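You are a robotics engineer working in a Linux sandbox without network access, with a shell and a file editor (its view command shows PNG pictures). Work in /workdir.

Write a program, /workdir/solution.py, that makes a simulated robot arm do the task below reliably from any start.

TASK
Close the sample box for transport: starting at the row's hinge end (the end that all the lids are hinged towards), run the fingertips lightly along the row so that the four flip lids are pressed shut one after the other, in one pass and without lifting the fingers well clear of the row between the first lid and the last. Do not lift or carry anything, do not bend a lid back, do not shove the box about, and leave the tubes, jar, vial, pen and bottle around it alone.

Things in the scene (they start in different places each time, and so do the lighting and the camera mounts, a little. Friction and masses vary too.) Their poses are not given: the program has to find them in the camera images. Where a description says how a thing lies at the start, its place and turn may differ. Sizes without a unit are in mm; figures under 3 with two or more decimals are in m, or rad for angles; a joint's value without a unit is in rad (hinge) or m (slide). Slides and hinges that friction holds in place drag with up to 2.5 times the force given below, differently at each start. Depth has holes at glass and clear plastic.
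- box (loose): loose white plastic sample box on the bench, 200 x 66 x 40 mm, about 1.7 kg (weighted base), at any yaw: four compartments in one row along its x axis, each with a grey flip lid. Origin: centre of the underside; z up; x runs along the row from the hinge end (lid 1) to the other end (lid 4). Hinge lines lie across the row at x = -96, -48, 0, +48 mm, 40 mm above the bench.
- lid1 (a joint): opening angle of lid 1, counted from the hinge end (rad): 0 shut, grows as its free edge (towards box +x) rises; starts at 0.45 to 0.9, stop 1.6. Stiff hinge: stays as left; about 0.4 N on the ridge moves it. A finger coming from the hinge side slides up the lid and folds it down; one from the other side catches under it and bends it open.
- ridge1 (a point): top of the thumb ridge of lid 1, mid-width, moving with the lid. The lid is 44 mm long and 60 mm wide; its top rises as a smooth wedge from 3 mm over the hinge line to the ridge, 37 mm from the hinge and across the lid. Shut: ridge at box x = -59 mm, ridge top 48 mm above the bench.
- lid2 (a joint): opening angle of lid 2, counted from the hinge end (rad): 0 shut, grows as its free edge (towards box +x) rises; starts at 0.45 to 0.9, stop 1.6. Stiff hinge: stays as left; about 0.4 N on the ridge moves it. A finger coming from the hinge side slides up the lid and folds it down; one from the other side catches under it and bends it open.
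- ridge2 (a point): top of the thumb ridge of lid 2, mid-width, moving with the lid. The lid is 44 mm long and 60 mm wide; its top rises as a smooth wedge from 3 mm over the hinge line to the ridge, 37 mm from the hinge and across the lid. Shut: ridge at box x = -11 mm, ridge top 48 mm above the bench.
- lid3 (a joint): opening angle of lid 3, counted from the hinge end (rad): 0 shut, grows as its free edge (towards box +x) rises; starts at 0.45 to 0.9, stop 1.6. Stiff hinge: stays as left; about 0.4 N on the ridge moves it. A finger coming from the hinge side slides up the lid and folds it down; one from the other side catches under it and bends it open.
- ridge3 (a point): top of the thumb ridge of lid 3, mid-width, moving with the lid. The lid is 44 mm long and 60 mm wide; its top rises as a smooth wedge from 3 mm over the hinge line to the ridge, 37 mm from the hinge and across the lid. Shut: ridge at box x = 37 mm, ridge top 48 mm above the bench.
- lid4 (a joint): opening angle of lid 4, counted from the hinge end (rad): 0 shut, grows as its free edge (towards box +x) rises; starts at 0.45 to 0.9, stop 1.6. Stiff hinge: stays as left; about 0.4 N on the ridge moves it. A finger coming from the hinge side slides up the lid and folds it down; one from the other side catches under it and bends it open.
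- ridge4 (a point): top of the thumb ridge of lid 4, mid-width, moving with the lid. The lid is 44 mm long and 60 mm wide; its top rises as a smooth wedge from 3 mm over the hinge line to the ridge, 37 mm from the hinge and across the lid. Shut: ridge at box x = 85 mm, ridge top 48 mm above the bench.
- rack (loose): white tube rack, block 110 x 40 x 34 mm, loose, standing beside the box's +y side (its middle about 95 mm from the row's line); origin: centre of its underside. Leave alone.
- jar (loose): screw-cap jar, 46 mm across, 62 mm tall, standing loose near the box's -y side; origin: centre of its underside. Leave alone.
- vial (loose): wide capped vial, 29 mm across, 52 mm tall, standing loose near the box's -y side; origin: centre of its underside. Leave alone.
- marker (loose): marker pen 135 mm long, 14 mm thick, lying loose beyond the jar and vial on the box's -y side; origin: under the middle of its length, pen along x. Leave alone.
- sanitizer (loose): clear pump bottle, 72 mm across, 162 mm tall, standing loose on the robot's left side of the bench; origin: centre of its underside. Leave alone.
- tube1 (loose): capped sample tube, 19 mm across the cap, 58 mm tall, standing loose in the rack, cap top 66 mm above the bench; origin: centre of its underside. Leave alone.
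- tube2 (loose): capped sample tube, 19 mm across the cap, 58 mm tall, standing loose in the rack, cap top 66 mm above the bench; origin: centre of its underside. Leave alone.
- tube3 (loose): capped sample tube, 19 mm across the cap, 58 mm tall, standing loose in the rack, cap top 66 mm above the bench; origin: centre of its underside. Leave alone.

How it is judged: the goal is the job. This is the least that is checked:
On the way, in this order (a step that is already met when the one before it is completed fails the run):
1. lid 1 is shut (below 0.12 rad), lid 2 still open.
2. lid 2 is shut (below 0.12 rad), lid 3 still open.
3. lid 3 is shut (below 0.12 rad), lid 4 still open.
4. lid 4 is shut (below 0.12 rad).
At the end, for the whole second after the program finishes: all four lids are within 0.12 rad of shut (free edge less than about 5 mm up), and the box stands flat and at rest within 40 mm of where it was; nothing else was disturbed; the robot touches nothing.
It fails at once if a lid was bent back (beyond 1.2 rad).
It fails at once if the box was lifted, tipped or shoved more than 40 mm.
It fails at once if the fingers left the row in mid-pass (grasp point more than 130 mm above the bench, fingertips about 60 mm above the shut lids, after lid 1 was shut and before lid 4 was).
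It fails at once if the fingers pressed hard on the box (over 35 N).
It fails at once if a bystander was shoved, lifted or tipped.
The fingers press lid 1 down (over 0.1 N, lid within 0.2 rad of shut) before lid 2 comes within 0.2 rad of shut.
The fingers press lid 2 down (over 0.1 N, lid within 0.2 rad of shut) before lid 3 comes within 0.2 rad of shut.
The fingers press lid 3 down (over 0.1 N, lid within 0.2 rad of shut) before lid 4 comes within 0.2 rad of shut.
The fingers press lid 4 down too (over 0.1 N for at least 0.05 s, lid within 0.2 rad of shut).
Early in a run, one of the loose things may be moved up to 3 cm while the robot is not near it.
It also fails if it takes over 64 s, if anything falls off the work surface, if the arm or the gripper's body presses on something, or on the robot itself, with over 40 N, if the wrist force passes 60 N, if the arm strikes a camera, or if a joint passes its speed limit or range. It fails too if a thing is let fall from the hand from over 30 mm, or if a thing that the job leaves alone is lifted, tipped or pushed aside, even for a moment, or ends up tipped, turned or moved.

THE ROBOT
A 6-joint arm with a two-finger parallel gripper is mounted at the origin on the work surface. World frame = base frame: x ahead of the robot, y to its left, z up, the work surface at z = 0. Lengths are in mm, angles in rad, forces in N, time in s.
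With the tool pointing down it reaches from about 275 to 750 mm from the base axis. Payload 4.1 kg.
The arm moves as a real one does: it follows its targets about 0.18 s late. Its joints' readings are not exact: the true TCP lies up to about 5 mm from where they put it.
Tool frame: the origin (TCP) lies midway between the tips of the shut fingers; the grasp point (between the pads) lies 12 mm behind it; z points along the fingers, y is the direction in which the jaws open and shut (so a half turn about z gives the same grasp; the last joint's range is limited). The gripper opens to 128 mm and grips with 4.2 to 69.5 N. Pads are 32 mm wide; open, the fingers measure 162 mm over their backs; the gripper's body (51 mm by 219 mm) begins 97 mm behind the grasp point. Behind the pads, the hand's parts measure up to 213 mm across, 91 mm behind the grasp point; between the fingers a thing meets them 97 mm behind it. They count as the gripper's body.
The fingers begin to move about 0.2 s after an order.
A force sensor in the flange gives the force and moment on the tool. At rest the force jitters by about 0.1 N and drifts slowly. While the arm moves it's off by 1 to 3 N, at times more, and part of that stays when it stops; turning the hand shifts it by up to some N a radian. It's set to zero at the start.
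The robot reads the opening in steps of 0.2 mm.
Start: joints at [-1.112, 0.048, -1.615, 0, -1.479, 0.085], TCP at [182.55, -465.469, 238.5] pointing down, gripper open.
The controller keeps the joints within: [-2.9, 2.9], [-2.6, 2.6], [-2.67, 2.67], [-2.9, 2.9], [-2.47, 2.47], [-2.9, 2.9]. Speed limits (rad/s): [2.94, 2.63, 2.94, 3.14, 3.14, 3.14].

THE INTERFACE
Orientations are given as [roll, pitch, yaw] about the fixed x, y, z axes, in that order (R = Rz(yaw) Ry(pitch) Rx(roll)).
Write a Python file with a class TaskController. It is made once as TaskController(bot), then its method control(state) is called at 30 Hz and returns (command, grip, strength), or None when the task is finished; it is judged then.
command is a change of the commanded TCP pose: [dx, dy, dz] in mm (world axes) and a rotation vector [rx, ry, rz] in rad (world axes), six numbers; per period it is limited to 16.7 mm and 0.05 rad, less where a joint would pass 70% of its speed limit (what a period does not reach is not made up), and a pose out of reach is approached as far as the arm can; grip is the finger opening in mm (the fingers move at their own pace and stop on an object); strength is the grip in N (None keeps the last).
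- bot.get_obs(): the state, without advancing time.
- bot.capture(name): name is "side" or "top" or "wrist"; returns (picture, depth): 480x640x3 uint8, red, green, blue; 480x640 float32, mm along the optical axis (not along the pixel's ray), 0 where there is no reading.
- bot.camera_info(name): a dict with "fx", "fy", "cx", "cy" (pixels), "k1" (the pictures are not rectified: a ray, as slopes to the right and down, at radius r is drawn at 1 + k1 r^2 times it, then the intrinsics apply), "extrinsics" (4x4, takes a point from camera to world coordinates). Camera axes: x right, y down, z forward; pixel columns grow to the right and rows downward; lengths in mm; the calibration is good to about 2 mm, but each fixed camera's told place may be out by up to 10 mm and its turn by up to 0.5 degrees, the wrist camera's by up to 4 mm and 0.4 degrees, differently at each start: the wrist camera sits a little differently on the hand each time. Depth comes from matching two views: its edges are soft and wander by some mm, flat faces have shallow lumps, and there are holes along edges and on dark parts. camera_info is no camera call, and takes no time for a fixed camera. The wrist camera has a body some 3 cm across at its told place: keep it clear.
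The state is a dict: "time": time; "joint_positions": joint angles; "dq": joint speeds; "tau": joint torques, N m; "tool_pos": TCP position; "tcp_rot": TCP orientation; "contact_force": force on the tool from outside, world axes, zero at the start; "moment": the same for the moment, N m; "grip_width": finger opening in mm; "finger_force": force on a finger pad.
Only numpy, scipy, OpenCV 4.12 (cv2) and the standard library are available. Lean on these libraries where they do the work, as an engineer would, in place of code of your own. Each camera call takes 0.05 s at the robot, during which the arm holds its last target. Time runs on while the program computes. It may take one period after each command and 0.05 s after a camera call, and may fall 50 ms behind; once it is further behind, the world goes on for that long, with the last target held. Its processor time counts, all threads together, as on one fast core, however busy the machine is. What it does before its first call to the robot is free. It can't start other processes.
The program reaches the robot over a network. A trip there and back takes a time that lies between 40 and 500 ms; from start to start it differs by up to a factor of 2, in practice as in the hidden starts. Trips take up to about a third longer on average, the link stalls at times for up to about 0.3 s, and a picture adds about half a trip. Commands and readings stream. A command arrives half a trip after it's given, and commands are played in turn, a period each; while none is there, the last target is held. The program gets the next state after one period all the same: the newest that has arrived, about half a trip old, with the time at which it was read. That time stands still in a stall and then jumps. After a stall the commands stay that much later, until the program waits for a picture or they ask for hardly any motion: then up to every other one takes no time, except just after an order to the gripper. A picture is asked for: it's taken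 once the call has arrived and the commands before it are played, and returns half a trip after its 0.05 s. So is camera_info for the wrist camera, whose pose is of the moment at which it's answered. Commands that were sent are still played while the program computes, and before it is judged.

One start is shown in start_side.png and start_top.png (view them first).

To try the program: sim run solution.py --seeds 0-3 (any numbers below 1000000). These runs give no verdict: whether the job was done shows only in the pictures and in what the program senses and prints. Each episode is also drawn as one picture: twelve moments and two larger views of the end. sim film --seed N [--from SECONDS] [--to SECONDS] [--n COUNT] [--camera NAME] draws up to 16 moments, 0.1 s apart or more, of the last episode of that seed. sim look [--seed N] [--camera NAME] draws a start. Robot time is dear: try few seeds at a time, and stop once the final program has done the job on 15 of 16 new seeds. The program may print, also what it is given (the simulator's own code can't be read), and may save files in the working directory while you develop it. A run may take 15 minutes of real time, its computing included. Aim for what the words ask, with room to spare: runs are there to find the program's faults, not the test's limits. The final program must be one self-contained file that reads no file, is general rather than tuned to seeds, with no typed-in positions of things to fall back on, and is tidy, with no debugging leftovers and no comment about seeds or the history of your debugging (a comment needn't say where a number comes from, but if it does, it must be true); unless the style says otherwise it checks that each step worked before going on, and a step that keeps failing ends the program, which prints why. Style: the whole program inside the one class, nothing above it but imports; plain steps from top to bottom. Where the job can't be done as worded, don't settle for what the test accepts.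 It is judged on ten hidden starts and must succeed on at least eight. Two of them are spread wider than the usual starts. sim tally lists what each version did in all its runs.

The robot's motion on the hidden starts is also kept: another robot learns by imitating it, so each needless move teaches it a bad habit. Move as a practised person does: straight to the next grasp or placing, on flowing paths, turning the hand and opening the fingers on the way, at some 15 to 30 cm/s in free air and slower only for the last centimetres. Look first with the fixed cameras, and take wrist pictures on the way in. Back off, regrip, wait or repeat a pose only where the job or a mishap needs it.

View /workdir/start_side.png

View /workdir/start_top.png

```bash
cd /workdir; ls -la; sim --help; sim run --help; nproc; python3 -c "import matplotlib; print('mpl')"
```

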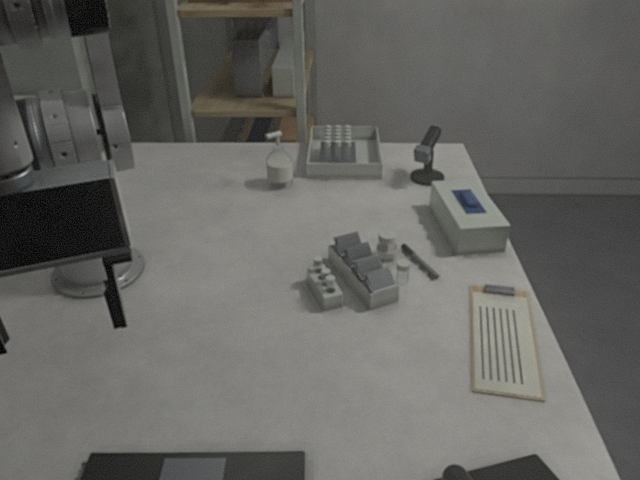

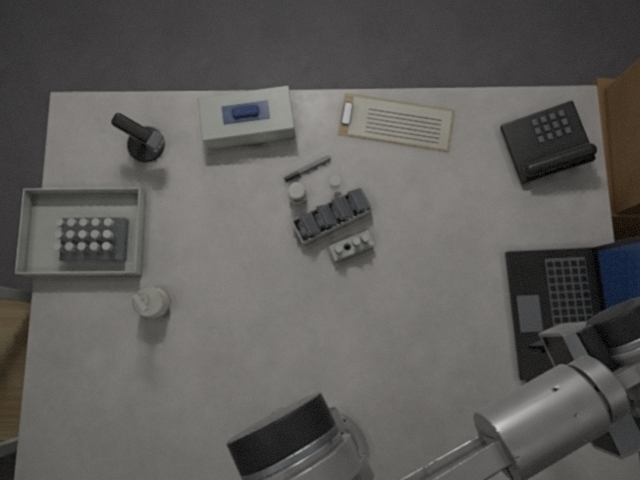

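```text
total 768
drwxr-xr-x  3 agent agent   4096 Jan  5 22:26 .
drwxr-xr-x 23 root  root    4096 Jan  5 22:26 ..
drwxr-xr-x  2 agent agent   4096 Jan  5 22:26 pics
-rw-r--r--  1 agent agent 397899 Jan  1  1970 start_side.png
-rw-r--r--  1 agent agent 372181 Jan  1  1970 start_top.png
usage: sim [-h] {run,look,film,tally} ...

positional arguments:
  {run,look,film,tally}

options:
  -h, --help            show this help message and exit
usage: sim run [-h] [--seeds SEEDS] [--film] program

positional arguments:
  program

options:
  -h, --help     show this help message and exit
  --seeds SEEDS
  --film
4
Traceback (most recent call last):
  File "<string>", line 1, in <module>
    import matplotlib; print('mpl')
    ^^^^^^^^^^^^^^^^^
ModuleNotFoundError: No module named 'matplotlib'
```

```bash
cd /workdir; mkdir -p data; cat > grab.py <<'E'
import numpy as np, pickle, time, os
class TaskController:
    def __init__(s, bot):
        s.bot=bot
    def control(s, st):
        d={'st':st}
        for n in ('top','side','wrist'):
            d[n]=(s.bot.capture(n), s.bot.camera_info(n))
            print(n, s.bot.get_obs()['time'], d[n][1])
        print(st)
        f='data/g_%d.pkl'%(time.time()*1000); print(f)
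        pickle.dump(d,open(f,'wb'))
        return None
E
time sim run grab.py --seeds 0-5; ls data pics; sim tally
```

```text
seed 0: ran (2.97 s)
  peaks (forces smoothed over 0.04 s; joint_speed as a share of its limit): {'wrist_N': 0.02, 'joint_speed': 0.0}
  printed:
    top 0.3333 {'fx': 554.9613533873509, 'fy': 554.9613533873509, 'cx': 319.1937037755518, 'cy': 233.81114587029018, 'k1': 0.0189851897450253, 'extrinsics': array([[-2.53075182e-02, -9.77952700e-01,  2.07287353e-01,
             2.60055941e+02],
           [-9.99676469e-01,  2.52856613e-02, -2.75535248e-03,
             5.58821843e+00],
           [-2.54679341e-03, -2.07290021e-01, -9.78276219e-01,
             1.41559553e+03],
           [ 0.00000000e+00,  0.00000000e+00,  0.00000000e+00,
             1.00000000e+00]])}
    side 0.7667 {'fx': 544.8408966921594, 'fy': 544.8408966921594, 'cx': 328.3999766189692, 'cy': 239.0735590369793, 'k1': -0.05412649957196359, 'extrinsics': array([[ 9.99796841e-01,  1.47616967e-02, -1.37247955e-02,
             5.58951211e+02],
           [ 1.93953968e-02, -5.19242038e-01,  8.54407119e-01,
            -9.68379844e+02],
           [ 5.48600793e-03, -8.54499735e-01, -5.19422858e-01,
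             6.63649170e+02],
           [ 0.00000000e+00,  0.00000000e+00,  0.00000000e+00,
             1.00000000e+00]])}
    wrist 1.5167 {'fx': 481.44942150560274, 'fy': 481.44942150560274, 'cx': 317.2752273551363, 'cy': 247.94052445346279, 'k1': -0.11551970376649094, 'extrinsics': array([[-9.31014055e-01, -3.52838313e-01, -9.33699865e-02,
             2.00673173e+02],
           [-3.64983219e-01,  8.99836203e-01,  2.38918516e-01,
            -5.44368092e+02],
           [-2.81912157e-04,  2.56514975e-01, -9.66540216e-01,
             4.31177746e+02],
           [ 0.00000000e+00,  0.00000000e+00,  0.00000000e+00,
             1.00000000e+00]])}
    {'time': 0.0, 'joint_positions': array([-1.11212191e+00,  4.85637861e-02, -1.61556651e+00,  8.80277225e-05,
           -1.47894540e+00,  8.48429955e-02]), 'dq': array([ 0.00201959, -0.001046  , -0.00450836, -0.00219165, -0.00208045,
            0.00017587]), 'tau': array([ 1.44301660e-02, -3.28694823e+01,  3.02784262e+01, -1.39282391e+00,
            3.44927789e-02,  6.83179181e-03]), 'tool_pos': array([ 182.34123404, -464.99135113,  237.80153683]), 'tcp_rot': array([ 3.14155431e+00,  1.48513782e-03, -1.19697307e+00]), 'contact_force': array([0., 0., 0.]), 'moment': array([-3.81250857e-05, -5.36432136e-04,  3.24493378e-04]), 'finger_force': 0.0, 'grip_width': 128.466}
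    data/g_1799188437354.pkl
seed 1: ran (3.11 s)
  peaks (forces smoothed over 0.04 s; joint_speed as a share of its limit): {'wrist_N': 0.02, 'joint_speed': 0.0}
  printed:
    top 0.3417 {'fx': 554.9613533873509, 'fy': 554.9613533873509, 'cx': 319.1937037755518, 'cy': 233.81114587029018, 'k1': 0.0189851897450253, 'extrinsics': array([[-3.66703629e-02, -9.76146724e-01,  2.13992656e-01,
             2.37602813e+02],
           [-9.99253062e-01,  3.84292230e-02,  4.06363331e-03,
             1.76707040e+01],
           [-1.21902738e-02, -2.13683802e-01, -9.76826817e-01,
             1.43347895e+03],
           [ 0.00000000e+00,  0.00000000e+00,  0.00000000e+00,
             1.00000000e+00]])}
    side 0.8333 {'fx': 544.8408966921594, 'fy': 544.8408966921594, 'cx': 328.3999766189692, 'cy': 239.0735590369793, 'k1': -0.05412649957196359, 'extrinsics': array([[ 9.99680708e-01, -2.17507089e-02, -1.28603907e-02,
             5.58629500e+02],
           [-7.16549056e-04, -5.33152782e-01,  8.46018675e-01,
            -9.54466738e+02],
           [-2.52580590e-02, -8.45739332e-01, -5.32998135e-01,
             6.78548219e+02],
           [ 0.00000000e+00,  0.00000000e+00,  0.00000000e+00,
             1.00000000e+00]])}
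    wrist 1.6333 {'fx': 481.44942150560274, 'fy': 481.44942150560274, 'cx': 317.2752273551363, 'cy': 247.94052445346279, 'k1': -0.11551970376649094, 'extrinsics': array([[-9.31014096e-01, -3.52838121e-01, -9.33703076e-02,
             2.00672094e+02],
           [-3.64983115e-01,  8.99836153e-01,  2.38918862e-01,
            -5.44368305e+02],
           [-2.81703940e-04,  2.56515414e-01, -9.66540099e-01,
             4.31175053e+02],
           [ 0.00000000e+00,  0.00000000e+00,  0.00000000e+00,
             1.00000000e+00]])}
    {'time': 0.0, 'joint_positions': array([-1.11209535e+00,  4.85881190e-02, -1.61560354e+00,  6.15988701e-05,
           -1.47893790e+00,  8.49132249e-02]), 'dq': array([-0.0006685 ,  0.00084892, -0.00393504, -0.00073561,  0.00539966,
            0.00356762]), 'tau': array([ 1.81397952e-02, -3.28919144e+01,  3.02868929e+01, -1.39028345e+00,
            5.33962238e-02,  1.59193688e-02]), 'tool_pos': array([ 182.3374299 , -464.97749922,  237.77322455]), 'tcp_rot': array([ 3.14152342e+00,  1.53656970e-03, -1.19701433e+00]), 'contact_force': array([0., 0., 0.]), 'moment': array([0.00621755, 0.0041448 , 0.00234284]), 'finger_force': 0.0, 'grip_width': 128.466}
    data/g_1799188437822.pkl
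seed 2: ran (2.64 s)
  peaks (forces smoothed over 0.04 s; joint_speed as a share of its limit): {'wrist_N': 0.02, 'joint_speed': 0.0}
  printed:
    top 0.2667 {'fx': 554.9613533873509, 'fy': 554.9613533873509, 'cx': 319.1937037755518, 'cy': 233.81114587029018, 'k1': 0.0189851897450253, 'extrinsics': array([[-8.57474745e-02, -9.73375990e-01,  2.12571289e-01,
             2.52538777e+02],
           [-9.96316028e-01,  8.34902084e-02, -1.95897525e-02,
             3.27130880e+01],
           [ 1.32057352e-03, -2.13467954e-01, -9.76949174e-01,
             1.44325735e+03],
           [ 0.00000000e+00,  0.00000000e+00,  0.00000000e+00,
             1.00000000e+00]])}
    side 0.6417 {'fx': 544.8408966921594, 'fy': 544.8408966921594, 'cx': 328.3999766189692, 'cy': 239.0735590369793, 'k1': -0.05412649957196359, 'extrinsics': array([[ 9.99858005e-01,  1.68151575e-02,  1.10505604e-03,
             5.56009548e+02],
           [ 8.37162065e-03, -5.52562082e-01,  8.33429698e-01,
            -9.48071301e+02],
           [ 1.46248637e-02, -8.33302103e-01, -5.52624391e-01,
             7.01012341e+02],
           [ 0.00000000e+00,  0.00000000e+00,  0.00000000e+00,
             1.00000000e+00]])}
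    wrist 1.225 {'fx': 481.44942150560274, 'fy': 481.44942150560274, 'cx': 317.2752273551363, 'cy': 247.94052445346279, 'k1': -0.11551970376649094, 'extrinsics': array([[-9.31014013e-01, -3.52838355e-01, -9.33702464e-02,
             2.00675432e+02],
           [-3.64983326e-01,  8.99836120e-01,  2.38918667e-01,
            -5.44371130e+02],
           [-2.81749169e-04,  2.56515210e-01, -9.66540153e-01,
             4.31170687e+02],
           [ 0.00000000e+00,  0.00000000e+00,  0.00000000e+00,
             1.00000000e+00]])}
    {'time': 0.0, 'joint_positions': array([-1.11205962e+00,  4.85890278e-02, -1.61558646e+00,  8.55517471e-05,
           -1.47896679e+00,  8.49345261e-02]), 'dq': array([-0.00115324, -0.00157805,  0.0018563 ,  0.00082868,  0.00351614,
           -0.0026824 ]), 'tau': array([ 1.44916199e-02, -3.29069935e+01,  3.02777577e+01, -1.39316494e+00,
            3.60450054e-02, -1.23333302e-02]), 'tool_pos': array([ 182.3607367 , -464.96305537,  237.77955963]), 'tcp_rot': array([ 3.14154607e+00,  1.55126490e-03, -1.19700209e+00]), 'contact_force': array([0., 0., 0.]), 'moment': array([-9.54465003e-05,  9.03274683e-04,  6.81153524e-04]), 'finger_force': 0.0, 'grip_width': 128.466}
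    data/g_1799188437519.pkl
seed 3: ran (2.93 s)
  peaks (forces smoothed over 0.04 s; joint_speed as a share of its limit): {'wrist_N': 0.02, 'joint_speed': 0.0}
  printed:
    top 0.3167 {'fx': 554.9613533873509, 'fy': 554.9613533873509, 'cx': 319.1937037755518, 'cy': 233.81114587029018, 'k1': 0.0189851897450253, 'extrinsics': array([[ 2.31817985e-02, -9.82381582e-01,  1.85442797e-01,
             2.65103057e+02],
           [-9.99730121e-01, -2.24987886e-02,  5.78694161e-03,
             1.61638538e+01],
           [-1.51274657e-03, -1.85526902e-01, -9.82638021e-01,
             1.44332385e+03],
           [ 0.00000000e+00,  0.00000000e+00,  0.00000000e+00,
             1.00000000e+00]])}
    side 0.775 {'fx': 544.8408966921594, 'fy': 544.8408966921594, 'cx': 328.3999766189692, 'cy': 239.0735590369793, 'k1': -0.05412649957196359, 'extrinsics': array([[ 9.99892601e-01,  1.40977356e-02, -4.00497073e-03,
             5.38408337e+02],
           [ 1.08621767e-02, -5.29420776e-01,  8.48289841e-01,
            -9.40691020e+02],
           [ 9.83865116e-03, -8.48242239e-01, -5.29517049e-01,
             6.66231470e+02],
           [ 0.00000000e+00,  0.00000000e+00,  0.00000000e+00,
             1.00000000e+00]])}
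    wrist 1.4917 {'fx': 481.44942150560274, 'fy': 481.44942150560274, 'cx': 317.2752273551363, 'cy': 247.94052445346279, 'k1': -0.11551970376649094, 'extrinsics': array([[-9.31014021e-01, -3.52838383e-01, -9.33700553e-02,
             2.00674003e+02],
           [-3.64983304e-01,  8.99836092e-01,  2.38918805e-01,
            -5.44368832e+02],
           [-2.81979119e-04,  2.56515268e-01, -9.66540138e-01,
             4.31176250e+02],
           [ 0.00000000e+00,  0.00000000e+00,  0.00000000e+00,
             1.00000000e+00]])}
    {'time': 0.0, 'joint_positions': array([-1.11208537e+00,  4.85842504e-02, -1.61561298e+00,  8.25343861e-05,
           -1.47890217e+00,  8.48992348e-02]), 'dq': array([-0.00179341,  0.00210588, -0.00019022,  0.00160246,  0.00039285,
           -0.00176955]), 'tau': array([ 1.73960660e-04, -3.29323279e+01,  3.02739038e+01, -1.37397301e+00,
            4.41174290e-02, -2.46404782e-03]), 'tool_pos': array([ 182.35406216, -464.98118688,  237.76934934]), 'tcp_rot': array([ 3.14154676e+00,  1.50828579e-03, -1.19699227e+00]), 'contact_force': array([0., 0., 0.]), 'moment': array([-0.00489473,  0.00076665,  0.00373138]), 'finger_force': 0.0, 'grip_width': 128.466}
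    data/g_1799188437340.pkl
seed 4: ran (2.89 s)
  peaks (forces smoothed over 0.04 s; joint_speed as a share of its limit): {'wrist_N': 0.02, 'joint_speed': 0.0}
  printed:
    top 0.2917 {'fx': 554.9613533873509, 'fy': 554.9613533873509, 'cx': 319.1937037755518, 'cy': 233.81114587029018, 'k1': 0.0189851897450253, 'extrinsics': array([[ 7.28629976e-02, -9.74042487e-01,  2.14318026e-01,
             2.39479167e+02],
           [-9.97337188e-01, -7.18251427e-02,  1.26365315e-02,
             3.98705369e+00],
           [ 3.08490421e-03, -2.14668073e-01, -9.76682191e-01,
             1.43511955e+03],
           [ 0.00000000e+00,  0.00000000e+00,  0.00000000e+00,
             1.00000000e+00]])}
    side 0.75 {'fx': 544.8408966921594, 'fy': 544.8408966921594, 'cx': 328.3999766189692, 'cy': 239.0735590369793, 'k1': -0.05412649957196359, 'extrinsics': array([[ 9.98176057e-01,  3.15062671e-02, -5.14967488e-02,
             5.74077876e+02],
           [ 6.03682982e-02, -5.27671749e-01,  8.47300533e-01,
            -9.82987071e+02],
           [-4.78102610e-04, -8.48863876e-01, -5.28611286e-01,
             6.93202655e+02],
           [ 0.00000000e+00,  0.00000000e+00,  0.00000000e+00,
             1.00000000e+00]])}
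    wrist 1.4583 {'fx': 481.44942150560274, 'fy': 481.44942150560274, 'cx': 317.2752273551363, 'cy': 247.94052445346279, 'k1': -0.11551970376649094, 'extrinsics': array([[-9.31014075e-01, -3.52838217e-01, -9.33701459e-02,
             2.00670698e+02],
           [-3.64983167e-01,  8.99836153e-01,  2.38918787e-01,
            -5.44367427e+02],
           [-2.81845737e-04,  2.56515285e-01, -9.66540133e-01,
             4.31175062e+02],
           [ 0.00000000e+00,  0.00000000e+00,  0.00000000e+00,
             1.00000000e+00]])}
    {'time': 0.0, 'joint_positions': array([-1.11208910e+00,  4.85892369e-02, -1.61559396e+00,  1.03824149e-04,
           -1.47893236e+00,  8.48974249e-02]), 'dq': array([-0.00034908,  0.00108417, -0.00172129, -0.00230895, -0.00063337,
            0.00110053]), 'tau': array([ 1.15082902e-02, -3.29202664e+01,  3.02738272e+01, -1.38638111e+00,
            2.07463536e-02, -9.37198147e-03]), 'tool_pos': array([ 182.35808371, -464.97443539,  237.77474805]), 'tcp_rot': array([ 3.14156652e+00,  1.52618665e-03, -1.19699615e+00]), 'contact_force': array([0., 0., 0.]), 'moment': array([ 0.00086829, -0.00162399,  0.00759946]), 'finger_force': 0.0, 'grip_width': 128.466}
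    data/g_1799188444603.pkl
seed 5: ran (2.48 s)
  peaks (forces smoothed over 0.04 s; joint_speed as a share of its limit): {'wrist_N': 0.02, 'joint_speed': 0.0}
  printed:
    top 0.225 {'fx': 554.9613533873509, 'fy': 554.9613533873509, 'cx': 319.1937037755518, 'cy': 233.81114587029018, 'k1': 0.0189851897450253, 'extrinsics': array([[-9.45321320e-02, -9.74183630e-01,  2.05012025e-01,
             2.49633040e+02],
           [-9.95517557e-01,  9.31075324e-02, -1.66066512e-02,
             2.82083122e+01],
           [-2.91023606e-03, -2.05662933e-01, -9.78618561e-01,
             1.42396767e+03],
           [ 0.00000000e+00,  0.00000000e+00,  0.00000000e+00,
             1.00000000e+00]])}
    side 0.55 {'fx': 544.8408966921594, 'fy': 544.8408966921594, 'cx': 328.3999766189692, 'cy': 239.0735590369793, 'k1': -0.05412649957196359, 'extrinsics': array([[ 9.99782760e-01, -1.92570883e-02, -7.97478500e-03,
             5.39453989e+02],
           [-3.17182968e-03, -5.18722197e-01,  8.54936970e-01,
            -9.58169840e+02],
           [-2.06002947e-02, -8.54725948e-01, -5.18670590e-01,
             6.86212827e+02],
           [ 0.00000000e+00,  0.00000000e+00,  0.00000000e+00,
             1.00000000e+00]])}
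    wrist 1.0917 {'fx': 481.44942150560274, 'fy': 481.44942150560274, 'cx': 317.2752273551363, 'cy': 247.94052445346279, 'k1': -0.11551970376649094, 'extrinsics': array([[-9.31014017e-01, -3.52838394e-01, -9.33700546e-02,
             2.00676206e+02],
           [-3.64983315e-01,  8.99836078e-01,  2.38918841e-01,
            -5.44371002e+02],
           [-2.81996552e-04,  2.56515302e-01, -9.66540129e-01,
             4.31172401e+02],
           [ 0.00000000e+00,  0.00000000e+00,  0.00000000e+00,
             1.00000000e+00]])}
    {'time': 0.0, 'joint_positions': array([-1.11208337e+00,  4.85610835e-02, -1.61560086e+00,  4.20442221e-05,
           -1.47892732e+00,  8.48640628e-02]), 'dq': array([ 0.00113203,  0.00426614, -0.00251074, -0.00404329,  0.0023588 ,
            0.00011476]), 'tau': array([ 1.32003800e-02, -3.29516192e+01,  3.02566930e+01, -1.37849653e+00,
            1.61550285e-02,  7.95332880e-03]), 'tool_pos': array([ 182.33943996, -464.98562813,  237.78912109]), 'tcp_rot': array([ 3.14150751e+00,  1.49477462e-03, -1.19695138e+00]), 'contact_force': array([0., 0., 0.]), 'moment': array([-0.00731365, -0.00257229, -0.00062396]), 'finger_force': 0.0, 'grip_width': 128.466}
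    data/g_1799188444192.pkl
6 run
data:
g_1799188437340.pkl
g_1799188437354.pkl
g_1799188437519.pkl
g_1799188437822.pkl
g_1799188444192.pkl
g_1799188444603.pkl

pics:
version 1, grab.py: 6 runs, on seeds 0-5; peak wrist force 0 N, highest fall 0 mm, largest shift of a thing to be left alone 0 mm
The program as it stands hasn't run.

real	0m15.313s
user	0m0.045s
sys	0m0.007s
```

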